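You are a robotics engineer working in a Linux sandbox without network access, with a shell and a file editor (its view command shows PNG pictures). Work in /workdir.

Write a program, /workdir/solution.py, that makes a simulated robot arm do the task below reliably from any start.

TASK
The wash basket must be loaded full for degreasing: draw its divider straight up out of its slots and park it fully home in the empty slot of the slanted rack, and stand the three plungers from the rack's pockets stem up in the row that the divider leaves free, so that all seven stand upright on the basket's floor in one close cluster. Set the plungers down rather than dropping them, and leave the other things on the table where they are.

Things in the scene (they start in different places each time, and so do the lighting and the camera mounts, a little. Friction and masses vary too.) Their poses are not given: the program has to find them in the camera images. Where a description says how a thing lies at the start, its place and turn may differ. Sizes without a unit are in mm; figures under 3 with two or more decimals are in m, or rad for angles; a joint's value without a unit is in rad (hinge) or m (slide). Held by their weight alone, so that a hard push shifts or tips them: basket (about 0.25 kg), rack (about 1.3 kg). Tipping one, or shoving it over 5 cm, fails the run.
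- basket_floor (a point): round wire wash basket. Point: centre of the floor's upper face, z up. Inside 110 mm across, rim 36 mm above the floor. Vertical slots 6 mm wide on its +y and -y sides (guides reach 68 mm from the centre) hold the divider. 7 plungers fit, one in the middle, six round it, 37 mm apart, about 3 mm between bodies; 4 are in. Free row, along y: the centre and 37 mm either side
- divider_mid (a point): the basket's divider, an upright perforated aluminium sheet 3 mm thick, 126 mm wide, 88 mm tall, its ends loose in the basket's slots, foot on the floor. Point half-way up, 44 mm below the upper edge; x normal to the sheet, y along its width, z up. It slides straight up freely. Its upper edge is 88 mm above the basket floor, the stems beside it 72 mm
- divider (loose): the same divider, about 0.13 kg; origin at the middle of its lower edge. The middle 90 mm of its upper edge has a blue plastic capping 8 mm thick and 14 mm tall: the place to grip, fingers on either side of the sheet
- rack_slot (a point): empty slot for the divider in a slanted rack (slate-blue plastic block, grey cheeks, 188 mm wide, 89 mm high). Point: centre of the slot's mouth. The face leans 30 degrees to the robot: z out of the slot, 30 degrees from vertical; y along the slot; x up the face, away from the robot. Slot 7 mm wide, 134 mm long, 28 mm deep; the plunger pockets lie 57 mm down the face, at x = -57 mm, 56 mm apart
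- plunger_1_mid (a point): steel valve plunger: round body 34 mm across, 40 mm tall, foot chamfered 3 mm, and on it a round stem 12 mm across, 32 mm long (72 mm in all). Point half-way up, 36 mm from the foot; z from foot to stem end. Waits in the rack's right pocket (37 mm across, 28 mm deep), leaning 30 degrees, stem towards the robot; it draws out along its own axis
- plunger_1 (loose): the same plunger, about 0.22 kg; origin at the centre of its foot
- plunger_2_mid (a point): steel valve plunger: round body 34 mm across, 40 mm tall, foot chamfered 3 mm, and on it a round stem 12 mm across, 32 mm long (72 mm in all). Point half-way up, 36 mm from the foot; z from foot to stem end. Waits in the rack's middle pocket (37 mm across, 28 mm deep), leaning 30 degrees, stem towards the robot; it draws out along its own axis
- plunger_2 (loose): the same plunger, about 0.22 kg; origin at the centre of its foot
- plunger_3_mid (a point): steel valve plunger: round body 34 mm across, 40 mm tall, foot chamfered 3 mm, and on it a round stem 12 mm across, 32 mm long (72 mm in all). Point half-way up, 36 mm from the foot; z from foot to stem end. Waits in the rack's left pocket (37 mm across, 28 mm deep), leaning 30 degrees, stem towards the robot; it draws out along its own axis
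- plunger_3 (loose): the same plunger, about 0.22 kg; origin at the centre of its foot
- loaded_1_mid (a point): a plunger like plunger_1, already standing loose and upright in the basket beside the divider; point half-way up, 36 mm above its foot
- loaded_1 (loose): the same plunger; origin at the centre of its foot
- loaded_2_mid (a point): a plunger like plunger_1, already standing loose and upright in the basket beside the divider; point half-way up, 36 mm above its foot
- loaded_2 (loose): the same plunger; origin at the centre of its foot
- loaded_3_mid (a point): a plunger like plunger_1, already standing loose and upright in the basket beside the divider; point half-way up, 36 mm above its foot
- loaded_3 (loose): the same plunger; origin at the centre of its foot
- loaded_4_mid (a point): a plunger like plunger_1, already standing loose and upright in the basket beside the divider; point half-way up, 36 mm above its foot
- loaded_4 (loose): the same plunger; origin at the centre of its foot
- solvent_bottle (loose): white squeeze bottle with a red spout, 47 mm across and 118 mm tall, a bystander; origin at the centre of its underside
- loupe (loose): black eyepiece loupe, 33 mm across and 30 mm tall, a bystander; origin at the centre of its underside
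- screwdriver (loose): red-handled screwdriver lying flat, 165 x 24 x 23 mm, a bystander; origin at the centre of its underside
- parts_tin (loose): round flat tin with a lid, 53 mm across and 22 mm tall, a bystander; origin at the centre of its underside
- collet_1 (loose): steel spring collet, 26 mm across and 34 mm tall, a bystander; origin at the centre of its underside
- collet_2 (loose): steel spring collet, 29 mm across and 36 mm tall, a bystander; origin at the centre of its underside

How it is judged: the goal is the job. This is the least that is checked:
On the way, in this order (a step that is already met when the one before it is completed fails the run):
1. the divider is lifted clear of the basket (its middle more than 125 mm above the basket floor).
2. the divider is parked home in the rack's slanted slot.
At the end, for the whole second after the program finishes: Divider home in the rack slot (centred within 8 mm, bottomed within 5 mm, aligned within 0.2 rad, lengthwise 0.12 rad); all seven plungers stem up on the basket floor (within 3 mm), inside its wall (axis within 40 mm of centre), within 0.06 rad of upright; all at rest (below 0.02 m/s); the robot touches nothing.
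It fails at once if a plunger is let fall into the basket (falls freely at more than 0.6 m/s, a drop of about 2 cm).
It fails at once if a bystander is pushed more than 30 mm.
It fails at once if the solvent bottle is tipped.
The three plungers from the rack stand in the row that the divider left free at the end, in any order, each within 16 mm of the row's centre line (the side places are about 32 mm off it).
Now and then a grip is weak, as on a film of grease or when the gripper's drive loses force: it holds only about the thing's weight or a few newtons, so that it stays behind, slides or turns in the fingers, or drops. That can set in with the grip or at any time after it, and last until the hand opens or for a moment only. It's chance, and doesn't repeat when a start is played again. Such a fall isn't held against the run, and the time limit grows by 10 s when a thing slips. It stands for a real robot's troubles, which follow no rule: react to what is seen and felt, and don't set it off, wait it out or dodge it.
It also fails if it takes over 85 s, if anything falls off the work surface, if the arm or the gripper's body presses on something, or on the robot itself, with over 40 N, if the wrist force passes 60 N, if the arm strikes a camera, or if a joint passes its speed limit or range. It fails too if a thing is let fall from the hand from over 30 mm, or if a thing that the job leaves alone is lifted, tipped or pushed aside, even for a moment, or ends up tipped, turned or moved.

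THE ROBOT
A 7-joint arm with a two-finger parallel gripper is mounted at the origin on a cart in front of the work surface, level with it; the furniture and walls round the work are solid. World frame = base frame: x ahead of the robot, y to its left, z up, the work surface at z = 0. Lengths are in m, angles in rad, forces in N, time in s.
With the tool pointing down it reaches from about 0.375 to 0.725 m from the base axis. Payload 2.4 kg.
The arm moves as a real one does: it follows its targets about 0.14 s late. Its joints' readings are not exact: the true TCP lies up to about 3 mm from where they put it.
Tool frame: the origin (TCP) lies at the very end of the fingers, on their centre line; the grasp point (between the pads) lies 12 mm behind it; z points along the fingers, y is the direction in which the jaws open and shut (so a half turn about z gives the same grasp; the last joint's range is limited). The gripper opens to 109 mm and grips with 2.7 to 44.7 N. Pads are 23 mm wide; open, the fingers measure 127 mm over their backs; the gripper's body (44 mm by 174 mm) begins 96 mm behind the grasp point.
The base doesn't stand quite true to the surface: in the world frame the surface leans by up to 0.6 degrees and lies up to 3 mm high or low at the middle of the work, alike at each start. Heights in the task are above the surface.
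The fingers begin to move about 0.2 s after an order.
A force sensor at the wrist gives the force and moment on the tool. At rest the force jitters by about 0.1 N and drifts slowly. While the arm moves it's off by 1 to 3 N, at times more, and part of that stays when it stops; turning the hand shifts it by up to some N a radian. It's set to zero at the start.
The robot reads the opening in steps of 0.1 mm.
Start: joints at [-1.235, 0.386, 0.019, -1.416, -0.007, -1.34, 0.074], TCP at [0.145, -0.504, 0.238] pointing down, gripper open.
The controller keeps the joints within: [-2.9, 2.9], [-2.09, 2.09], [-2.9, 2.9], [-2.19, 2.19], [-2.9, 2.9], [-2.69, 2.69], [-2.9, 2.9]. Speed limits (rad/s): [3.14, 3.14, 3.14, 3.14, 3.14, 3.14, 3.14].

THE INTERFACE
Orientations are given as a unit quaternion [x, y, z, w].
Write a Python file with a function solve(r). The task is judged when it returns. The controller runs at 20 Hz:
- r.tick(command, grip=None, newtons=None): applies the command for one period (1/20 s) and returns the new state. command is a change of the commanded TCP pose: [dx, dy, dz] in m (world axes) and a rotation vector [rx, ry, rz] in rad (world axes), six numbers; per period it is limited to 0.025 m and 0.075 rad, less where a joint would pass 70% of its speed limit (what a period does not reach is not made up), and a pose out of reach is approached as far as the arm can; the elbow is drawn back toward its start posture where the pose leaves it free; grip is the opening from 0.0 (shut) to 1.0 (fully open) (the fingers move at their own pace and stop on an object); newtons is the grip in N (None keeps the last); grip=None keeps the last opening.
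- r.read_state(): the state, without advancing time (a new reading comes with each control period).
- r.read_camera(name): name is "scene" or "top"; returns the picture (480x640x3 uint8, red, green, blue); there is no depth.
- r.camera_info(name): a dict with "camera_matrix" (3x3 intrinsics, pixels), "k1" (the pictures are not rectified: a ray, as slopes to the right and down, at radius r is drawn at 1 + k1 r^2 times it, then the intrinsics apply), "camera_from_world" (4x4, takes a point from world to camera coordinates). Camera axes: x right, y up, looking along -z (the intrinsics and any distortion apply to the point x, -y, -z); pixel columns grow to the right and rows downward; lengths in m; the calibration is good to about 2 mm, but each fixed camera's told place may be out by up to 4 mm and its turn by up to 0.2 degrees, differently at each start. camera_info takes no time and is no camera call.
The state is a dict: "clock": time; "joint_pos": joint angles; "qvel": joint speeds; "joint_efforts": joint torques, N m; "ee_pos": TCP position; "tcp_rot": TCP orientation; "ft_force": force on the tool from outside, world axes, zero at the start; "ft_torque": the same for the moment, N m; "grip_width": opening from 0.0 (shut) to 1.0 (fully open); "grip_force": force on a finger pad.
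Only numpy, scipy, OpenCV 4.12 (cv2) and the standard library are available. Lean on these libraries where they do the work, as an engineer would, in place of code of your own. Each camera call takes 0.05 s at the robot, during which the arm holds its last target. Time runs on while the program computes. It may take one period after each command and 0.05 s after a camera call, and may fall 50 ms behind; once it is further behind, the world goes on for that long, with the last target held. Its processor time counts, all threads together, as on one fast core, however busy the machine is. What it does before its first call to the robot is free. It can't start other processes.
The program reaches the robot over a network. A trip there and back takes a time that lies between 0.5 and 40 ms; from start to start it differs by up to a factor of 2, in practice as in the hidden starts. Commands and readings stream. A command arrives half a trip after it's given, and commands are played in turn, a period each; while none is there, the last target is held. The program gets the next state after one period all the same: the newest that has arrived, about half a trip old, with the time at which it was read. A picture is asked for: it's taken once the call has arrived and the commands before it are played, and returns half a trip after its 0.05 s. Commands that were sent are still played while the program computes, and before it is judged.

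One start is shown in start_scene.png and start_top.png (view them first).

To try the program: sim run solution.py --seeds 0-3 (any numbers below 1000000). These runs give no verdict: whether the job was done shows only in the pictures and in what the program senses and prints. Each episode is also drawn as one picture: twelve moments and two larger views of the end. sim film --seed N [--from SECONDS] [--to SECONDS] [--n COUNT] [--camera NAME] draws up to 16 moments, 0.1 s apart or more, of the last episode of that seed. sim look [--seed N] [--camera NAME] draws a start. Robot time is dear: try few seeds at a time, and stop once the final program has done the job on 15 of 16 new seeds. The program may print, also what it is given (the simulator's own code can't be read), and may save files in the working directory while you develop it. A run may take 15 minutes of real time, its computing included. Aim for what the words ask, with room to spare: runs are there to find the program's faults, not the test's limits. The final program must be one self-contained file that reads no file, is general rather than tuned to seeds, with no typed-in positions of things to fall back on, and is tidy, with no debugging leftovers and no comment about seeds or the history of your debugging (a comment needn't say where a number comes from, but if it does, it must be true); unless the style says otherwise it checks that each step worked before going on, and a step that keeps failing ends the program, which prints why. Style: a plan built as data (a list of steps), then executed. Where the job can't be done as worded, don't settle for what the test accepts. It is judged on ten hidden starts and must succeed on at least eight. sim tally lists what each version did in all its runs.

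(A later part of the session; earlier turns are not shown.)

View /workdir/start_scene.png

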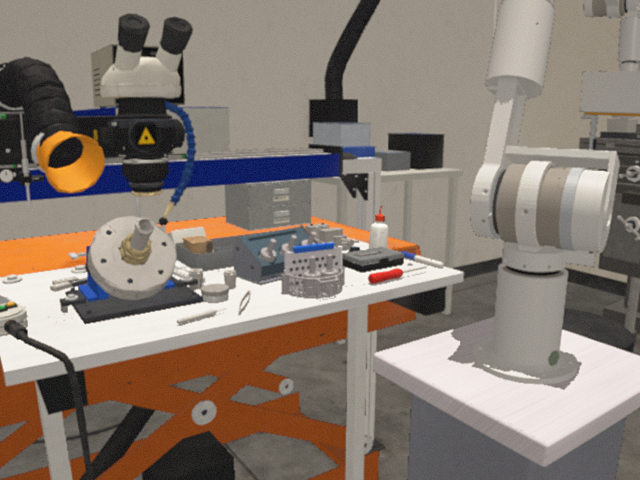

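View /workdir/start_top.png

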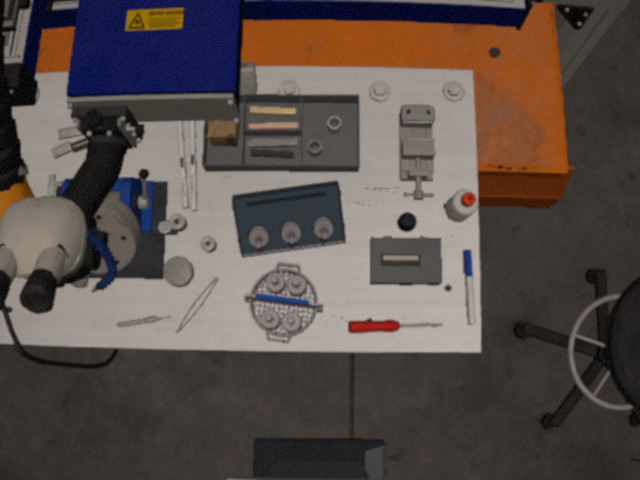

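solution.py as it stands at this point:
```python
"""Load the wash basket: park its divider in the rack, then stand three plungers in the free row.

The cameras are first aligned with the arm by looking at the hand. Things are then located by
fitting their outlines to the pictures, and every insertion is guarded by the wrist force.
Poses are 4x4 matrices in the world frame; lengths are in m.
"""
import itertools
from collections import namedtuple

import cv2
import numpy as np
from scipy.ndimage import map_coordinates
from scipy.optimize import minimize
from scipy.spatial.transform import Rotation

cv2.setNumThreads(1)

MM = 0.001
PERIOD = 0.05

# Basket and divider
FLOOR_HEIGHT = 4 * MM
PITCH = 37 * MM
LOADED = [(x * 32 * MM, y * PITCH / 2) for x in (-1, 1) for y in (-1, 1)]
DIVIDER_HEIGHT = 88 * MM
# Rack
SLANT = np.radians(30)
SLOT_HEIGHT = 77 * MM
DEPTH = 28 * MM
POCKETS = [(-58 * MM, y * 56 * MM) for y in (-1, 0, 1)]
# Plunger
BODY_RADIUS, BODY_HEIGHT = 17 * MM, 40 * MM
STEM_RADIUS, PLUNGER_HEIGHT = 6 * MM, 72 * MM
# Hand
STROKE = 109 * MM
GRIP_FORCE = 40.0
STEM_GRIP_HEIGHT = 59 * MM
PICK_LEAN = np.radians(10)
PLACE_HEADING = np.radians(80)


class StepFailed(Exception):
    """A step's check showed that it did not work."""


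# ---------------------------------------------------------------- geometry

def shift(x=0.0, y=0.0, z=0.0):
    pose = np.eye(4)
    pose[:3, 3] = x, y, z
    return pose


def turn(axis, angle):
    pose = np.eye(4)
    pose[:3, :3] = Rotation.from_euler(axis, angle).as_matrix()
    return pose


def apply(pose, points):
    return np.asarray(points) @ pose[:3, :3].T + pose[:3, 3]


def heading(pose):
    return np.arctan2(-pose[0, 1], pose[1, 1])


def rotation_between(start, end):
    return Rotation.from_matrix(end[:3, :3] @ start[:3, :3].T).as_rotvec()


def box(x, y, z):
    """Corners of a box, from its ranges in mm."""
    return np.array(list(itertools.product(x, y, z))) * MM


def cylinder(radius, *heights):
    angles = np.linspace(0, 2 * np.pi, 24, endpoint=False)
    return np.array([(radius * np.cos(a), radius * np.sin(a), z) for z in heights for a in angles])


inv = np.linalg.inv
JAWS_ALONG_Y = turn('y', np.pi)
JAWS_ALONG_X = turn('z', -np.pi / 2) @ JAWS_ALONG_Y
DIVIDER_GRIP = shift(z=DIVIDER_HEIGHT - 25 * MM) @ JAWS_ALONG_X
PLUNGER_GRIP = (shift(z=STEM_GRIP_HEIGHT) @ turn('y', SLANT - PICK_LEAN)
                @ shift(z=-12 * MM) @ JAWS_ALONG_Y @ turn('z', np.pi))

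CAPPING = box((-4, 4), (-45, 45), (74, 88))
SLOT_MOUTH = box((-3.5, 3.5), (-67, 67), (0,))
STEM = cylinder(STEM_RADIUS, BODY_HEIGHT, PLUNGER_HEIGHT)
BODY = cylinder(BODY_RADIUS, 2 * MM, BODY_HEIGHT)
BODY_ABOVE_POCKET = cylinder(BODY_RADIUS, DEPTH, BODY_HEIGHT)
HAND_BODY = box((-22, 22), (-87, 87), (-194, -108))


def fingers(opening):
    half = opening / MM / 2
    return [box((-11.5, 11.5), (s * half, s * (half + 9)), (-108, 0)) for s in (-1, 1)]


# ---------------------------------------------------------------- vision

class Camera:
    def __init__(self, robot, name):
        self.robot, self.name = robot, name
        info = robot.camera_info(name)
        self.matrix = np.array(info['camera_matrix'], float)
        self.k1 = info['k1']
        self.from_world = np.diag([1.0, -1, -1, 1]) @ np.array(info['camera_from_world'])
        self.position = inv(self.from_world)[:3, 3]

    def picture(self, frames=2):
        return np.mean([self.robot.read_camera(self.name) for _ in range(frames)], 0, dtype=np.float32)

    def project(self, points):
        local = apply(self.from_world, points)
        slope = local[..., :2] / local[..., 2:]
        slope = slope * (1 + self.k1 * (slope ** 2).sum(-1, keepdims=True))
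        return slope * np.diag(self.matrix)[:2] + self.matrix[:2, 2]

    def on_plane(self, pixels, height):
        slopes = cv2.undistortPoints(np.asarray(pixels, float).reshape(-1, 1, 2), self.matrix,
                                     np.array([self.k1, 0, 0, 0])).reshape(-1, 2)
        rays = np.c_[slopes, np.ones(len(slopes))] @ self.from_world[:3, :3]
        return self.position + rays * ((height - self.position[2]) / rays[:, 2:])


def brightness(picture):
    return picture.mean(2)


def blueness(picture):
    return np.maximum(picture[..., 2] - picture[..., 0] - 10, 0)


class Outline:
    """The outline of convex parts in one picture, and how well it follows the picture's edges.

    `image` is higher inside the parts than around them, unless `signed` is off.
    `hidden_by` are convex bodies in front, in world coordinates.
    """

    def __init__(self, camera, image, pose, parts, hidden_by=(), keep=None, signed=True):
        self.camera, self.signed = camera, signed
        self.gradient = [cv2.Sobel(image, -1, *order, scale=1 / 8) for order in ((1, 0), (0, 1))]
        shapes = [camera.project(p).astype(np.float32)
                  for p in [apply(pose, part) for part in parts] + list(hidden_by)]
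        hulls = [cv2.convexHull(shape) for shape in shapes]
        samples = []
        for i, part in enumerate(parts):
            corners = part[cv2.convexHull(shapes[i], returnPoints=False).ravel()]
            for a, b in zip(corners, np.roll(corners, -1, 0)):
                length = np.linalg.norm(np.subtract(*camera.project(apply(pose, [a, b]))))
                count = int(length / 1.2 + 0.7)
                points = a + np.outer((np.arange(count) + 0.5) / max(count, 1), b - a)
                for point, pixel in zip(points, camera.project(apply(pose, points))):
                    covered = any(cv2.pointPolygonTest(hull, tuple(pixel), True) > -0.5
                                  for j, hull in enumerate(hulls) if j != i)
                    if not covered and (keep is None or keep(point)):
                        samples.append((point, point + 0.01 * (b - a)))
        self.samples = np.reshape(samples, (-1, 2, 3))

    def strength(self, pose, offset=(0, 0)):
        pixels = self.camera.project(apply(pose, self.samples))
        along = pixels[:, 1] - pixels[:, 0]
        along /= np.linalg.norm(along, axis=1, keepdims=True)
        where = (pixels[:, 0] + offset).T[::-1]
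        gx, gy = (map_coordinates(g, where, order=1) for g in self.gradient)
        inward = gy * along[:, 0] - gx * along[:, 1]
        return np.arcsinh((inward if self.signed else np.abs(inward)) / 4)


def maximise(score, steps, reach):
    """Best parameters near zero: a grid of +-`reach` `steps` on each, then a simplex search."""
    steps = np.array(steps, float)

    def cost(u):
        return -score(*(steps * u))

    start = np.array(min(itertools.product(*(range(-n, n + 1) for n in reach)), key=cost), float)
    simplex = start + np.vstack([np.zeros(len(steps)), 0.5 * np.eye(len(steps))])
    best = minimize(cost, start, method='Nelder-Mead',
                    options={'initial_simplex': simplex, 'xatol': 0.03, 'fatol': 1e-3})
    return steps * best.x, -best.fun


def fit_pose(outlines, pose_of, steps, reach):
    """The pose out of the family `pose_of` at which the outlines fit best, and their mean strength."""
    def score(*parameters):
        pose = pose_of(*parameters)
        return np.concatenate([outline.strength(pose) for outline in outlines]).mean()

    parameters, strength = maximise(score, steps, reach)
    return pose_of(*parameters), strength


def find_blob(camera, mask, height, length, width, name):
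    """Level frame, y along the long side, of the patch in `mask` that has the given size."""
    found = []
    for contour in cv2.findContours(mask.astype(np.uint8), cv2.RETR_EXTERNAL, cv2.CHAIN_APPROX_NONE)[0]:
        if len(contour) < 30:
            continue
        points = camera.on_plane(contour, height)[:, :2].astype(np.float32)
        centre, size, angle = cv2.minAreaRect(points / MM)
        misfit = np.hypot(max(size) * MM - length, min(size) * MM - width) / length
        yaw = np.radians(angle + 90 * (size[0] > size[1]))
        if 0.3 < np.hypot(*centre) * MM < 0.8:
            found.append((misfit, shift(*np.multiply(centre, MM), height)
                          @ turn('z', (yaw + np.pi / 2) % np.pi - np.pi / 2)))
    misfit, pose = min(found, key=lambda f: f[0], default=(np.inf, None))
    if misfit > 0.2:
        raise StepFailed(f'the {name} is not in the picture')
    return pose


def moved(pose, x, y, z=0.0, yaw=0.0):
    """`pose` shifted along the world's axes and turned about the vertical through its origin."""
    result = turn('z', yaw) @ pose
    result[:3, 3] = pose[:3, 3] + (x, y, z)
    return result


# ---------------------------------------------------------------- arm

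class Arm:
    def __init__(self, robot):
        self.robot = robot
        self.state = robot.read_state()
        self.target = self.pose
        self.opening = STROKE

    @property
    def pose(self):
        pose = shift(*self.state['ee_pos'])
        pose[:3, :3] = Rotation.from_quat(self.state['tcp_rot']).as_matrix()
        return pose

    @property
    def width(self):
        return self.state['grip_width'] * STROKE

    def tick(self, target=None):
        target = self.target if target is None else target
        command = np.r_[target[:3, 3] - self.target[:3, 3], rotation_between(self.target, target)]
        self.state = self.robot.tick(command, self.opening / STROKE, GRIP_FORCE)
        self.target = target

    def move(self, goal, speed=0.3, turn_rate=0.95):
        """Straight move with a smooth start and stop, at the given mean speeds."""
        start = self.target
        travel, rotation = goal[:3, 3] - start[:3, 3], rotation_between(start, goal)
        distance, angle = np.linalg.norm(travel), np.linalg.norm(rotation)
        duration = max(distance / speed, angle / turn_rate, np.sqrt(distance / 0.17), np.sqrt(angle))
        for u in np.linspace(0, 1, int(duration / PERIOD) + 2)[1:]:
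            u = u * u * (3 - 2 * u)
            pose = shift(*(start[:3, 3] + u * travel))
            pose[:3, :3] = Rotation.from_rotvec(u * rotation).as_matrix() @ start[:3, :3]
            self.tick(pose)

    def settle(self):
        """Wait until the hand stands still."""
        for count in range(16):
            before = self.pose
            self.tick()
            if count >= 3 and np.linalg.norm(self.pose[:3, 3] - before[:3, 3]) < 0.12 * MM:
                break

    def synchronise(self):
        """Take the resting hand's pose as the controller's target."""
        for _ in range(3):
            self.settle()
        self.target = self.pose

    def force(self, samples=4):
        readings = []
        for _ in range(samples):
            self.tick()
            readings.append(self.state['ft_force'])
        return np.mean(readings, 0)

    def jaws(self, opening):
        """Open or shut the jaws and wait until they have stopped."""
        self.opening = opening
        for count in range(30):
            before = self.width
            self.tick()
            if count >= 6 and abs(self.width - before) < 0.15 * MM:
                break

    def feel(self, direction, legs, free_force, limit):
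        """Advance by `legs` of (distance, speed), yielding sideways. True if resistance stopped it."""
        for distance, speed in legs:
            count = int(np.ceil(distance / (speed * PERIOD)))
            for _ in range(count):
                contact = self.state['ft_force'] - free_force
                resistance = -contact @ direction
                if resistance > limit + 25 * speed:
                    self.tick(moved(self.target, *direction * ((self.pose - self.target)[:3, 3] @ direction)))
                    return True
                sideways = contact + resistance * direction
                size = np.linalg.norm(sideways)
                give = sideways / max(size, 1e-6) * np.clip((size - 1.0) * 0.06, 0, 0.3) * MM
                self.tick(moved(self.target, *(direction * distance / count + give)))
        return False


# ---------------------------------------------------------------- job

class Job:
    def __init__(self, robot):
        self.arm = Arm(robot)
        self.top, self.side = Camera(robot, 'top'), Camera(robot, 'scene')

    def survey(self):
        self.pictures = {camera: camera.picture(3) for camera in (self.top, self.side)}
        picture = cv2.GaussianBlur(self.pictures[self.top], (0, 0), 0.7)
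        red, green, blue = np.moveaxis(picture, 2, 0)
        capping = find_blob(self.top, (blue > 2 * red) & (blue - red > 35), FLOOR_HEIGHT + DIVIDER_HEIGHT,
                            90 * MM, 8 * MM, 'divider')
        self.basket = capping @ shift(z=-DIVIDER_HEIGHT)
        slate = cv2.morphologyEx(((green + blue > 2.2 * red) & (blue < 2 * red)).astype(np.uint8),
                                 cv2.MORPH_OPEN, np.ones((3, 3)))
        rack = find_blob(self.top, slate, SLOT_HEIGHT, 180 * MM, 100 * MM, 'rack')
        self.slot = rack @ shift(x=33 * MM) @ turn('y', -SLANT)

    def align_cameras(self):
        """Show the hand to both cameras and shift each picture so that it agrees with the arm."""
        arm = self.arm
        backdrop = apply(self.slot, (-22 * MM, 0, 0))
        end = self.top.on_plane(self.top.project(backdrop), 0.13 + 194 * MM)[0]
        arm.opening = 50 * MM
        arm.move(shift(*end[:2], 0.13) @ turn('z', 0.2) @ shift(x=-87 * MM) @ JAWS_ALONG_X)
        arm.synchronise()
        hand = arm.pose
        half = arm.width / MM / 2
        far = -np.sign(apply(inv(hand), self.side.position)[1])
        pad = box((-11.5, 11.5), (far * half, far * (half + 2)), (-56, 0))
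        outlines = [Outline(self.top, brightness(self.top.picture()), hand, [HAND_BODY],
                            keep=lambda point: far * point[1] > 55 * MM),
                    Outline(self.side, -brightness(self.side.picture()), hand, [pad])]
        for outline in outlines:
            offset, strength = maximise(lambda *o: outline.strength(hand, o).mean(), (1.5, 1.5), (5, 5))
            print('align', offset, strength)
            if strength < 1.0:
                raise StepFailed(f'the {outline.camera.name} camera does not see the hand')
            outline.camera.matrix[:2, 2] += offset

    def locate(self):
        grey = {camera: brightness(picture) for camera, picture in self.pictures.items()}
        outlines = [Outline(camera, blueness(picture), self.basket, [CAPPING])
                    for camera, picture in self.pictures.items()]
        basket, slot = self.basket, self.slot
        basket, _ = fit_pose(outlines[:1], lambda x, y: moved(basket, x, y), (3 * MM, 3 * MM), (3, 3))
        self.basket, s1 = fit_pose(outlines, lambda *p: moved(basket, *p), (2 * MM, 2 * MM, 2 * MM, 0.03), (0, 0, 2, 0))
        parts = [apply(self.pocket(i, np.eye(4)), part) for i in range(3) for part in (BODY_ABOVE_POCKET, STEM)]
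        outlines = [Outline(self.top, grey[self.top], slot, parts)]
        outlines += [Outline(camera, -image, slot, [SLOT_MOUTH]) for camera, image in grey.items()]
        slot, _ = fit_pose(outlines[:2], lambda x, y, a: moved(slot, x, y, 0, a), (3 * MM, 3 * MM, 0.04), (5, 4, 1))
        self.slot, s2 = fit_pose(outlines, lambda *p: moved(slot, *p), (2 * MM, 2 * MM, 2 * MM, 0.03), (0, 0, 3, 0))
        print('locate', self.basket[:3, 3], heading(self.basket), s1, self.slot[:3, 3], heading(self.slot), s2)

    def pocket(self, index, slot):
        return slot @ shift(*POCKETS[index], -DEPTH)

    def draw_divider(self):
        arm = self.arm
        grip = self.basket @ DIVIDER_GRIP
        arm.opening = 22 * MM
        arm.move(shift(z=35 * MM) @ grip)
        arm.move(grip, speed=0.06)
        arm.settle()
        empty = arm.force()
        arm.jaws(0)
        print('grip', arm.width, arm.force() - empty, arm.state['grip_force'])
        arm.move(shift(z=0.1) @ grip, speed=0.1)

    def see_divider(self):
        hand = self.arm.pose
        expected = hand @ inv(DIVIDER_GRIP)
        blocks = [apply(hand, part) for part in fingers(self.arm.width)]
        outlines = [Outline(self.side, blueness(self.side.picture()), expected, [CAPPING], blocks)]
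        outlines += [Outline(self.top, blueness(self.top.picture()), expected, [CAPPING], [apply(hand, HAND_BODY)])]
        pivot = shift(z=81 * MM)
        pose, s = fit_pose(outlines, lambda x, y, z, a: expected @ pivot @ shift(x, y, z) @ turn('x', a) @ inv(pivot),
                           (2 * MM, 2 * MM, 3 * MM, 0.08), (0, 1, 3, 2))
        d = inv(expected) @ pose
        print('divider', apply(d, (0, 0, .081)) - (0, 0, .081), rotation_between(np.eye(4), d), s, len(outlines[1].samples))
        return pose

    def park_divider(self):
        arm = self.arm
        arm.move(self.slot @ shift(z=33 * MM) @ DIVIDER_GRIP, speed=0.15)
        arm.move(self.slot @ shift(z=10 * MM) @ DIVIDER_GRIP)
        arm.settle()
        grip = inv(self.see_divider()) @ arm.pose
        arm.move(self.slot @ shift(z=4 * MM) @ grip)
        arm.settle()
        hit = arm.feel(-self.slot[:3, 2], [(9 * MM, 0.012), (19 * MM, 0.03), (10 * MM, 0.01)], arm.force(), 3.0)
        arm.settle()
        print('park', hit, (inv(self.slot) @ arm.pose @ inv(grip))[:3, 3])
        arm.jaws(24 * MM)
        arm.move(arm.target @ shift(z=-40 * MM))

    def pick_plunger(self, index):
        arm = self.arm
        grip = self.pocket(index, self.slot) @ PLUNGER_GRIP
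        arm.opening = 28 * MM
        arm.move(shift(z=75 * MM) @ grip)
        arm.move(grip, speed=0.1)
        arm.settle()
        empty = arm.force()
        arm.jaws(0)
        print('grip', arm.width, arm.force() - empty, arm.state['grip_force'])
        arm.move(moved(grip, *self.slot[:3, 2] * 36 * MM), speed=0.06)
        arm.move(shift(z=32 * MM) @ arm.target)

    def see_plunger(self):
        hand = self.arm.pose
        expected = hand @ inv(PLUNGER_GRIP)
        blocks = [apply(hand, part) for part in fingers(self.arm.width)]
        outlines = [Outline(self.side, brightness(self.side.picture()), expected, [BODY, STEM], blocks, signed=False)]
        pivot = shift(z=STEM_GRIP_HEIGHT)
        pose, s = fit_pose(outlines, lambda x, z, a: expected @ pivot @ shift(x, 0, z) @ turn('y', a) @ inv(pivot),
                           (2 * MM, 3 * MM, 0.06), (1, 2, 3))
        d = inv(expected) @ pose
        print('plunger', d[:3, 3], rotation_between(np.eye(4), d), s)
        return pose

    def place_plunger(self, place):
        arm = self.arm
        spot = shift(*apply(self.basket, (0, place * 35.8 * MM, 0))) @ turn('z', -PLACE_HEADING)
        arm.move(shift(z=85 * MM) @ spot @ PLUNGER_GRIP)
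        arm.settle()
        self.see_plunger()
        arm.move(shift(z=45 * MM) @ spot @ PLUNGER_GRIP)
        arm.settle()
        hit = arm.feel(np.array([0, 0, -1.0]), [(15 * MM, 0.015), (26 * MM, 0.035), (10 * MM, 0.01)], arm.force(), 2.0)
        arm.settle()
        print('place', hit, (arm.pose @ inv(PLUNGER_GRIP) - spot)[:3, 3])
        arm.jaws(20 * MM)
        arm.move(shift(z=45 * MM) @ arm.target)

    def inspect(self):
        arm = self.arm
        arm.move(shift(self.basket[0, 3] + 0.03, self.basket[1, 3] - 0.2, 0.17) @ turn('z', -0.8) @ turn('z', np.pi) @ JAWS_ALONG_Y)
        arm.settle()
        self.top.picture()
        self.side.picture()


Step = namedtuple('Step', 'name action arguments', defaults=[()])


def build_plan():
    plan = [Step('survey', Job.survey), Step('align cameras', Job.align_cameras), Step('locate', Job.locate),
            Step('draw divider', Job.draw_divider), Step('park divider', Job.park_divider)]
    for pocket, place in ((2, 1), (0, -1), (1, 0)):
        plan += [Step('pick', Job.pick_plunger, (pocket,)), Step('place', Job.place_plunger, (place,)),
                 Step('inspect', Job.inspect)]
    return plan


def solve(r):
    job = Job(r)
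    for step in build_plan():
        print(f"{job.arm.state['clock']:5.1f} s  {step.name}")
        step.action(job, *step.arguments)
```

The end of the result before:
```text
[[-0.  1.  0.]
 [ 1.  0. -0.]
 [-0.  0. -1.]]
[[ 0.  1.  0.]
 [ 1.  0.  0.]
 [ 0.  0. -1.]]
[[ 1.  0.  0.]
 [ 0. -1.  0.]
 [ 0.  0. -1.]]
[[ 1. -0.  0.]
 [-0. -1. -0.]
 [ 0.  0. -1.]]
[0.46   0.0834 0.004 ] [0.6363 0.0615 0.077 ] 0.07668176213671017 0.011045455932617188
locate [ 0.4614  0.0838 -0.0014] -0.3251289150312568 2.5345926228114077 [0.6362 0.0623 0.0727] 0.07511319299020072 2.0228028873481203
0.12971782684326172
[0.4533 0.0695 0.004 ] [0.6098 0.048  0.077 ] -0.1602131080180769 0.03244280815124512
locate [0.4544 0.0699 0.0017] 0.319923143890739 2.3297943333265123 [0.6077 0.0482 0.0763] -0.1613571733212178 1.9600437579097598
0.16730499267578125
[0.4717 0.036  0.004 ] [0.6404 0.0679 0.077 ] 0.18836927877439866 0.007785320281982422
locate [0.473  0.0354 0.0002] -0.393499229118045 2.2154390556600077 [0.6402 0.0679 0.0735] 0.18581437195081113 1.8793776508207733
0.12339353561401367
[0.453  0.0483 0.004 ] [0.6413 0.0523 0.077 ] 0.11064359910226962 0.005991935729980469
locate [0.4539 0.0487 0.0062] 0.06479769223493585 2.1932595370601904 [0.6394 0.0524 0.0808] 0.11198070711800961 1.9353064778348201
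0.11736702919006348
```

```bash
cd /workdir; sed -i 's/PLACE_HEADING = np.radians(80)/PLACE_HEADING = np.radians(100)/' solution.py
cat > tail.py <<'E'

# ---- development recorder
import pickle, time, traceback
np.set_printoptions(precision=4,suppress=True,linewidth=150)
_solve=solve
def solve(r):
    L={'log':[],'pics':[],'info':{n:r.camera_info(n) for n in('top','scene')}}
    _tick=Arm.tick; _pic=Camera.picture
    def tick(s,*a,**k):
        _tick(s,*a,**k); L['log'].append(dict(s.state,target=s.target,opening=s.opening))
    def pic(s,*a,**k):
        p=_pic(s,*a,**k); L['pics'].append((s.name,r.read_state(),p.round().astype(np.uint8),s.matrix.copy())); return p
    Arm.tick=tick; Camera.picture=pic
    try: _solve(r)
    finally:
        n='d/r_%d.pkl'%(time.time()*1e3%1e9); print('saved',n); pickle.dump(L,open(n,'wb'))
E
cat > go.sh <<'E'
cat solution.py tail.py > dev.py; sim run dev.py --seeds $1
E
sh go.sh 0
```

```text
seed 0: ran (59.53 s, 0.14 s of it while the program computed)
  peaks (forces smoothed over 0.04 s; joint_speed as a share of its limit): {'wrist_N': 6.24, 'joint_speed': 0.42}
  printed:
      0.0 s  survey
      0.0 s  align cameras
    align [-0.6675 -3.6509] 2.8919898634067724
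    align [1.6118 0.1294] 2.4708858057343073
      4.3 s  locate
    locate [0.4671 0.035  0.0019] -0.3926985969154966 2.39364278022485 [0.6332 0.0668 0.0761] 0.18767036103122572 1.9195945026202177
      4.3 s  draw divider
    grip 0.007639008264462809 [ 0.1294 -0.0873 -0.1091] 39.972583651542664
      8.6 s  park divider
    divider [-0.0023 -0.0003  0.0009] [ 0.0293 -0.      0.    ] 1.7303701638992743 52
    park True [ 0.0004 -0.0006 -0.025 ]
     14.6 s  pick
    grip 0.011140220385674932 [ 0.1859 -0.2305  0.2441] 39.9998109228909
     19.8 s  place
    plunger [ 0.0017  0.     -0.0002] [-0.     -0.0157  0.    ] 1.5141500490875994
    place True [ 0.0002  0.0001 -0.0015]
     27.7 s  inspect
     29.7 s  pick
    grip 0.011140220385674932 [-0.113  -0.2026 -0.1769] 40.000267485156655
     34.2 s  place
    plunger [0.0016 0.     0.0014] [-0.      0.0233  0.    ] 1.441618745619026
    place True [ 0.0002  0.0001 -0.0013]
     41.9 s  inspect
     43.7 s  pick
    grip 0.011140220385674932 [ 0.0884 -0.1512 -0.0733] 40.00022926367819
     48.6 s  place
    plunger [-0.0024 -0.      0.0008] [-0.      0.0883 -0.    ] 1.3990573446896801
    place True [ 0.0002  0.0001 -0.0015]
     56.3 s  inspect
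    saved d/r_214677860.pkl
seed 0 drawn, picture: /workdir/pics/film_10_0.png
1 run
```

View /workdir/pics/film_10_0.png

```bash
cd /workdir; cat > show.py <<'E'
import pickle,glob,sys,cv2,numpy as np
f=sys.argv[1] if len(sys.argv)>1 else sorted(glob.glob('d/r_*'))[-1]
L=pickle.load(open(f,'rb'));A=[]
for n,s,p,K in L['pics']:
    c=p[170:350,210:390] if n=='top' else p[160:310,230:380]
    c=cv2.resize(c,(500,500),interpolation=cv2.INTER_CUBIC); cv2.putText(c,'%.1f'%s['clock'],(5,25),0,.8,(255,0,0),2); A.append(c)
if len(sys.argv)>2: A=A[int(sys.argv[2]):int(sys.argv[3])]
while len(A)%4: A.append(A[0]*0)
cv2.imwrite('d/t.png',np.vstack([np.hstack(A[i:i+4]) for i in range(0,len(A),4)])[...,::-1])
E
cat > lg.py <<'E'
import pickle,glob,sys,numpy as np
np.set_printoptions(precision=2,suppress=True,linewidth=170)
L=pickle.load(open(sys.argv[1],'rb'))
for s in [s for s in L['log'] if float(sys.argv[2])<=s['clock']<=float(sys.argv[3])][::int(sys.argv[4]) if len(sys.argv)>4 else 1]:
    print('%.2f'%s['clock'],s['ee_pos']*1e3,(s['target'][:3,3]-s['ee_pos'])*1e3,'F',s['ft_force'],'T',s['ft_torque'],'w %.1f %.1f'%(s['grip_width']*109,s['grip_force']))
E
python3 show.py; python3 lg.py d/r_214677860.pkl 10.8 14 2;echo; python3 lg.py d/r_214677860.pkl 22.6 27.2 2
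```

View /workdir/d/t.png

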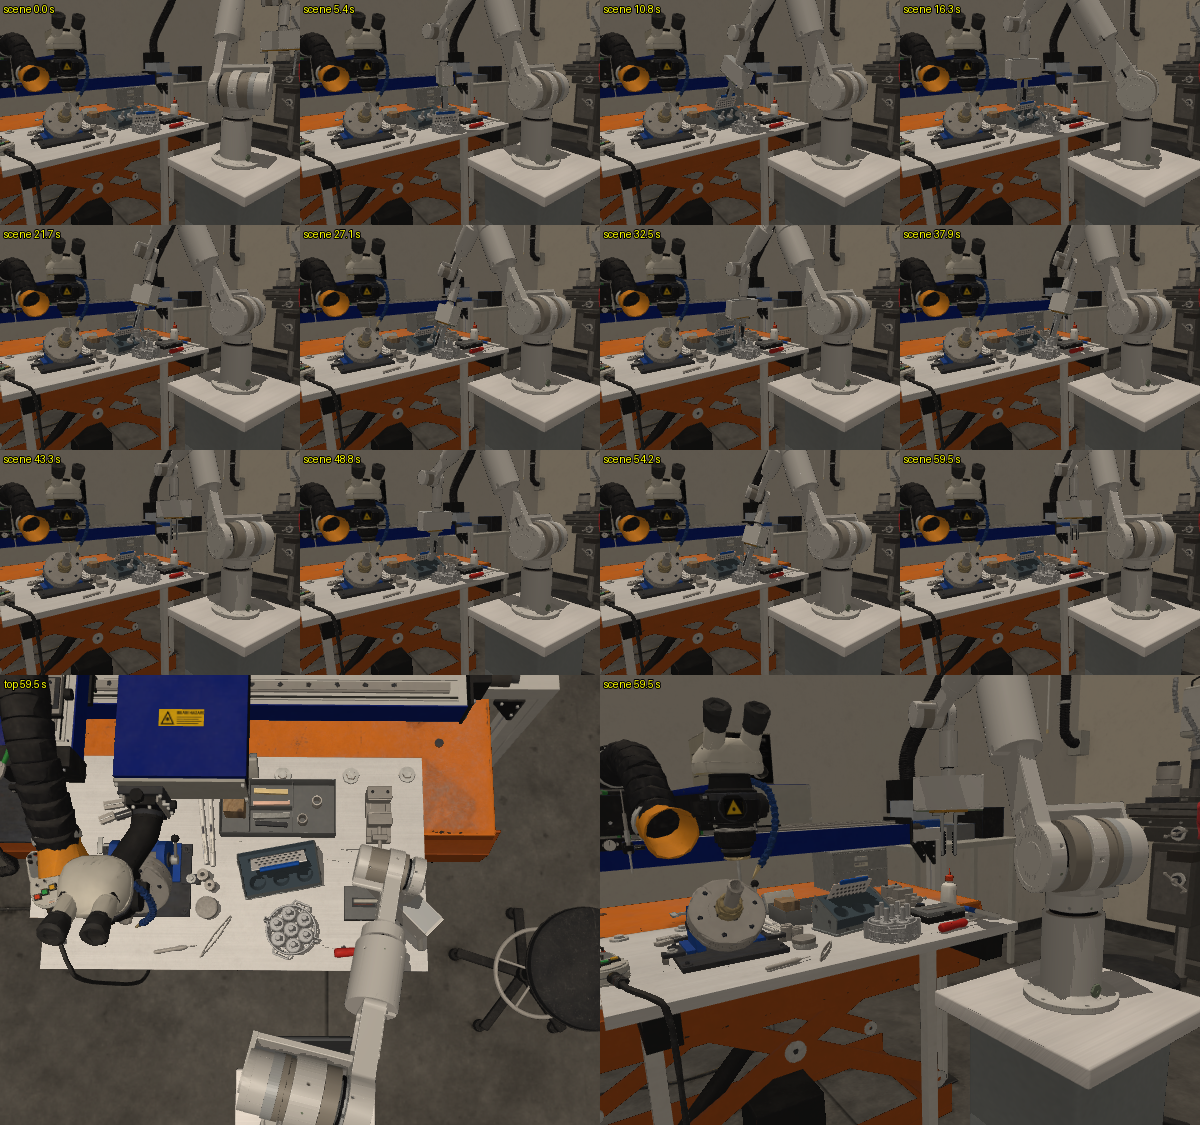

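```text
10.81 [598.15  59.14 138.52] [ 2.72  1.31 -2.29] F [-1.04 -1.68 -1.48] T [-0.12  0.54  0.  ] w 7.6 40.0
10.91 [600.52  57.18 136.56] [ 2.25  3.54 -2.03] F [ 0.38 -2.3  -1.91] T [-0.19  0.52 -0.06] w 7.6 40.0
11.01 [601.88  59.65 134.9 ] [ 0.89  1.08 -0.37] F [-0.2  -1.54 -2.08] T [-0.13  0.52 -0.02] w 7.6 40.0
11.11 [602.4   62.81 134.54] [ 0.37 -2.09 -0.  ] F [-0.49 -1.1  -2.17] T [-0.07  0.53  0.01] w 7.6 40.0
11.21 [602.67  61.72 134.57] [ 0.1  -1.   -0.03] F [-0.72 -1.02 -2.23] T [-0.12  0.54 -0.01] w 7.6 40.0
11.31 [602.79  61.29 134.6 ] [-0.02 -0.56 -0.07] F [-0.79 -1.4  -2.03] T [-0.11  0.54  0.  ] w 7.6 40.0
11.41 [602.88  61.04 134.62] [-0.11 -0.32 -0.09] F [-0.61 -1.45 -2.17] T [-0.12  0.52 -0.01] w 7.6 40.0
11.51 [602.96  60.89 134.64] [-0.18 -0.17 -0.11] F [-0.66 -1.21 -2.23] T [-0.1   0.54 -0.01] w 7.6 40.0
11.61 [603.02  60.83 134.66] [-0.25 -0.1  -0.13] F [-0.77 -1.22 -2.02] T [-0.11  0.54 -0.01] w 7.6 40.0
11.71 [603.09  60.81 134.67] [-0.03 -0.04 -0.65] F [-0.7  -1.19 -1.84] T [-0.1   0.53 -0.  ] w 7.6 40.0
11.81 [603.19  60.78 134.16] [ 0.46  0.11 -1.18] F [-1.11 -1.52 -0.96] T [-0.1   0.52 -0.02] w 7.6 40.0
11.91 [603.43  60.9  133.05] [ 0.81  0.1  -1.11] F [-0.07 -1.24 -1.71] T [-0.1   0.52 -0.01] w 7.6 40.0
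12.01 [604.09  61.08 132.08] [ 0.75  0.04 -1.18] F [-0.29 -1.47 -2.27] T [-0.11  0.52 -0.01] w 7.6 40.0
12.11 [604.71  61.2  131.07] [ 0.72  0.03 -1.21] F [-0.22 -1.29 -1.84] T [-0.11  0.52 -0.01] w 7.6 40.0
12.21 [605.32  61.32 130.06] [ 0.69  0.02 -1.24] F [-0.39 -1.4  -1.71] T [-0.11  0.52  0.  ] w 7.6 40.0
12.31 [605.92  61.43 129.03] [ 0.68  0.02 -1.25] F [-0.5  -1.03 -1.79] T [-0.1   0.54 -0.  ] w 7.6 40.0
12.41 [606.51  61.54 128.  ] [ 0.68  0.02 -1.26] F [-0.92 -0.81 -1.86] T [-0.09  0.54 -0.  ] w 7.6 40.0
12.51 [607.28  61.67 126.73] [ 1.35  0.16 -2.53] F [-0.54 -0.52 -1.88] T [-0.11  0.54  0.  ] w 7.6 40.0
12.61 [608.45  61.91 124.64] [ 1.61  0.2  -2.97] F [-0.6  -0.52 -1.65] T [-0.1   0.55  0.  ] w 7.6 40.0
12.71 [609.82  62.18 122.22] [ 1.68  0.2  -3.07] F [-0.57 -1.51 -1.59] T [-0.1   0.55 -0.01] w 7.6 40.0
12.81 [611.25  62.45 119.71] [ 1.69  0.2  -3.1 ] F [-0.41 -0.72 -1.78] T [-0.1   0.54 -0.01] w 7.6 40.0
12.91 [612.68  62.72 117.2 ] [ 1.69  0.21 -3.12] F [-0.43 -1.37 -1.96] T [-0.11  0.54 -0.01] w 7.6 40.0
13.01 [614.12  62.99 114.68] [ 1.69  0.21 -3.13] F [-0.15 -1.78 -1.64] T [-0.12  0.54 -0.  ] w 7.6 40.0
13.11 [615.53  63.26 112.18] [ 1.24  0.12 -2.33] F [-0.21 -0.78 -1.87] T [-0.12  0.54 -0.01] w 7.6 40.0
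13.21 [616.53  63.46 110.4 ] [ 0.74  0.01 -1.41] F [-0.23 -1.33 -1.66] T [-0.11  0.53 -0.01] w 7.6 40.0
13.31 [617.26  63.06 109.67] [ 0.49  0.51 -1.56] F [-2.81 -2.23  1.7 ] T [-0.02  0.65  0.07] w 7.6 40.0
13.41 [617.47  62.79 109.48] [-0.52  0.63  0.06] F [-3.79 -1.97  2.79] T [0.07 0.71 0.14] w 7.6 40.0
13.51 [617.41  62.9  109.55] [-0.46  0.51 -0.02] F [-3.75 -1.94  2.56] T [0.02 0.71 0.12] w 7.6 40.0
13.61 [617.33  62.98 109.61] [-0.38  0.44 -0.07] F [-3.38 -1.91  2.14] T [0.01 0.68 0.1 ] w 7.6 40.0
13.71 [617.25  63.06 109.66] [-0.3   0.35 -0.13] F [-3.12 -2.04  1.73] T [-0.02  0.66  0.09] w 7.6 40.0
13.81 [617.5   63.27 109.84] [-0.55  0.15 -0.3 ] F [-1.42 -1.51  0.24] T [-0.12  0.47 -0.02] w 10.8 0.4
13.91 [617.6   63.72 109.89] [-0.65 -0.3  -0.36] F [-0.76 -1.26 -0.1 ] T [-0.11  0.38 -0.01] w 21.4 0.1

22.61 [481.6   72.53 134.63] [-0.13 -0.41 -0.03] F [-0.09  0.08 -1.64] T [-0.34  0.05  0.01] w 11.1 40.0
22.82 [481.7   72.26 134.2 ] [-0.22 -0.14 -3.76] F [ 0.5   0.5  -1.66] T [-0.34  0.06 -0.  ] w 11.1 40.0
22.92 [482.01  72.23 131.63] [ -0.54  -0.1  -11.12] F [-0.15  0.42 -0.16] T [-0.3   0.06  0.  ] w 11.1 40.0
23.02 [482.08  71.94 123.56] [ -0.6    0.18 -14.89] F [-0.95  0.71 -1.28] T [-0.35  0.05  0.01] w 11.1 40.0
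23.12 [481.81  72.11 112.4 ] [ -0.33   0.01 -13.65] F [-0.43  0.62 -1.67] T [-0.35  0.06 -0.01] w 11.1 40.0
23.22 [481.5   72.12 102.39] [-0.03 -0.   -7.79] F [-0.15  0.2  -1.89] T [-0.36  0.07 -0.  ] w 11.1 40.0
23.32 [481.38  72.14  96.97] [ 0.09 -0.02 -2.38] F [ 0.11  0.09 -2.25] T [-0.37  0.07  0.  ] w 11.1 40.0
23.42 [481.66  72.48  95.41] [-0.19 -0.36 -0.81] F [ 0.1   0.27 -1.64] T [-0.33  0.05  0.01] w 11.1 40.0
23.52 [481.6   72.36  94.49] [-0.12 -0.24  0.11] F [ 0.03  0.54 -1.79] T [-0.35  0.07  0.  ] w 11.1 40.0
23.62 [481.39  72.32  93.71] [ 0.09 -0.2   0.89] F [ 0.24 -0.11 -1.84] T [-0.36  0.06 -0.01] w 11.1 40.0
23.72 [481.2   72.29  93.21] [ 0.28 -0.17  1.39] F [-0.11 -0.1  -1.65] T [-0.36  0.06 -0.01] w 11.1 40.0
23.82 [481.3   72.27  93.52] [ 0.18 -0.15  1.08] F [ 0.28 -0.21 -1.75] T [-0.35  0.06 -0.  ] w 11.1 40.0
23.92 [481.41  72.26  93.94] [ 0.07 -0.14  0.66] F [ 0.14 -0.3  -1.88] T [-0.35  0.06  0.01] w 11.1 40.0
24.02 [481.49  72.25  94.22] [-0.02 -0.13 -0.37] F [-0.08  0.07 -1.92] T [-0.35  0.07  0.01] w 11.1 40.0
24.12 [481.57  72.25  93.74] [-0.09 -0.13 -1.39] F [ 0.22  0.13 -1.84] T [-0.35  0.05 -0.  ] w 11.1 40.0
24.22 [481.6   72.25  92.78] [-0.13 -0.13 -1.93] F [ 0.43  0.02 -1.52] T [-0.36  0.05 -0.  ] w 11.1 40.0
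24.32 [481.73  72.24  91.83] [-0.25 -0.12 -2.48] F [ 0.09 -0.2  -1.53] T [-0.36  0.06 -0.01] w 11.1 40.0
24.42 [481.88  72.24  90.88] [-0.41 -0.12 -3.04] F [ 0.21 -0.29 -1.39] T [-0.36  0.05 -0.01] w 11.1 40.0
24.52 [481.98  72.24  89.59] [-0.5  -0.12 -3.24] F [-0.17 -0.45 -1.34] T [-0.35  0.06  0.01] w 11.1 40.0
24.62 [481.84  72.24  87.7 ] [-0.36 -0.12 -2.86] F [ 0.38  0.38 -1.47] T [-0.34  0.06 -0.  ] w 11.1 40.0
24.72 [481.73  72.24  85.81] [-0.25 -0.12 -2.46] F [-0.69 -0.04 -1.75] T [-0.35  0.07 -0.  ] w 11.1 40.0
24.82 [481.65  72.23  84.03] [-0.18 -0.11 -2.19] F [-0.34  0.14 -1.98] T [-0.34  0.07  0.  ] w 11.1 40.0
24.92 [481.61  72.23  82.37] [-0.13 -0.11 -2.03] F [-0.    0.12 -1.79] T [-0.34  0.07  0.  ] w 11.1 40.0
25.02 [481.61  72.24  80.76] [-0.13 -0.12 -2.89] F [-0.   -0.34 -1.71] T [-0.35  0.06 -0.01] w 11.1 40.0
25.12 [481.64  72.23  78.33] [-0.16 -0.11 -3.93] F [ 0.01 -0.09 -1.99] T [-0.34  0.05  0.01] w 11.1 40.0
25.22 [481.55  72.13  75.1 ] [-0.08 -0.   -4.17] F [ 0.37 -0.41 -1.35] T [-0.35  0.06 -0.  ] w 11.1 40.0
25.32 [481.49  71.96  71.65] [-0.01  0.16 -4.18] F [-0.21 -0.27 -1.57] T [-0.35  0.06  0.  ] w 11.1 40.0
25.42 [481.51  72.06  68.22] [-0.04  0.06 -4.23] F [ 0.21  0.46 -1.76] T [-0.34  0.05 -0.01] w 11.1 40.0
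25.52 [481.54  72.12  64.78] [-0.06 -0.   -4.25] F [ 0.32 -0.5  -2.02] T [-0.35  0.06  0.01] w 11.1 40.0
25.62 [481.55  72.16  61.33] [-0.08 -0.04 -4.27] F [ 0.37 -0.3  -1.74] T [-0.33  0.06  0.  ] w 11.1 40.0
25.72 [481.56  72.19  57.88] [-0.09 -0.07 -4.28] F [-0.55  0.27 -1.49] T [-0.34  0.05 -0.  ] w 11.1 40.0
25.82 [481.48  72.19  54.83] [-0.   -0.07 -2.23] F [-0.28 -0.17 -1.76] T [-0.36  0.07  0.  ] w 11.1 40.0
25.92 [481.54  72.25  53.11] [-0.07 -0.13 -1.51] F [ 0.12  0.08 -1.82] T [-0.35  0.07 -0.  ] w 11.1 40.0
26.02 [481.64  72.42  51.99] [-0.16 -0.3  -1.39] F [-0.04 -0.12 -1.28] T [-0.35  0.05  0.  ] w 11.1 40.0
26.12 [481.65  72.44  50.95] [-0.17 -0.32 -1.35] F [ 0.34 -0.28 -1.35] T [-0.35  0.05 -0.01] w 11.1 40.0
26.22 [481.62  72.36  49.91] [-0.15 -0.24 -1.32] F [-0.13  0.03 -1.91] T [-0.35  0.06 -0.01] w 11.1 40.0
26.32 [481.6   72.32  48.89] [-0.13 -0.2  -1.29] F [ 0.03 -0.25 -1.93] T [-0.35  0.05  0.  ] w 11.1 40.0
26.42 [481.7   72.29  48.15] [-0.23 -0.17 -1.55] F [-0.24 -0.86  2.01] T [-0.16  0.13  0.01] w 11.1 40.0
26.52 [481.7   72.13  48.12] [-0.22 -0.01  0.03] F [-0.37 -0.21  3.06] T [-0.    0.05  0.01] w 11.1 40.0
26.62 [481.7   72.15  48.09] [-0.22 -0.03  0.06] F [-0.39 -0.7   5.45] T [0.07 0.02 0.02] w 11.1 40.0
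26.72 [481.7   72.13  48.08] [-0.22 -0.01  0.07] F [-0.35 -0.83  6.2 ] T [ 0.11 -0.    0.  ] w 11.1 40.0
26.82 [481.69  72.06  48.08] [-0.21  0.06  0.07] F [-0.63 -0.8   5.96] T [0.11 0.02 0.03] w 11.1 40.0
26.92 [481.84  70.72  47.18] [-0.36  1.4   0.97] F [-1.19 -1.53 -0.51] T [-0.3   0.15  0.03] w 14.3 0.5
27.02 [481.88  71.29  47.09] [-0.41  0.84  1.06] F [ 0.27 -0.38  1.53] T [-0.17 -0.01 -0.01] w 19.3 0.4
27.12 [481.65  71.68  47.02] [-0.18  0.44  1.13] F [ 0.78 -0.06  0.88] T [-0.2  -0.03 -0.03] w 19.9 0.5
```

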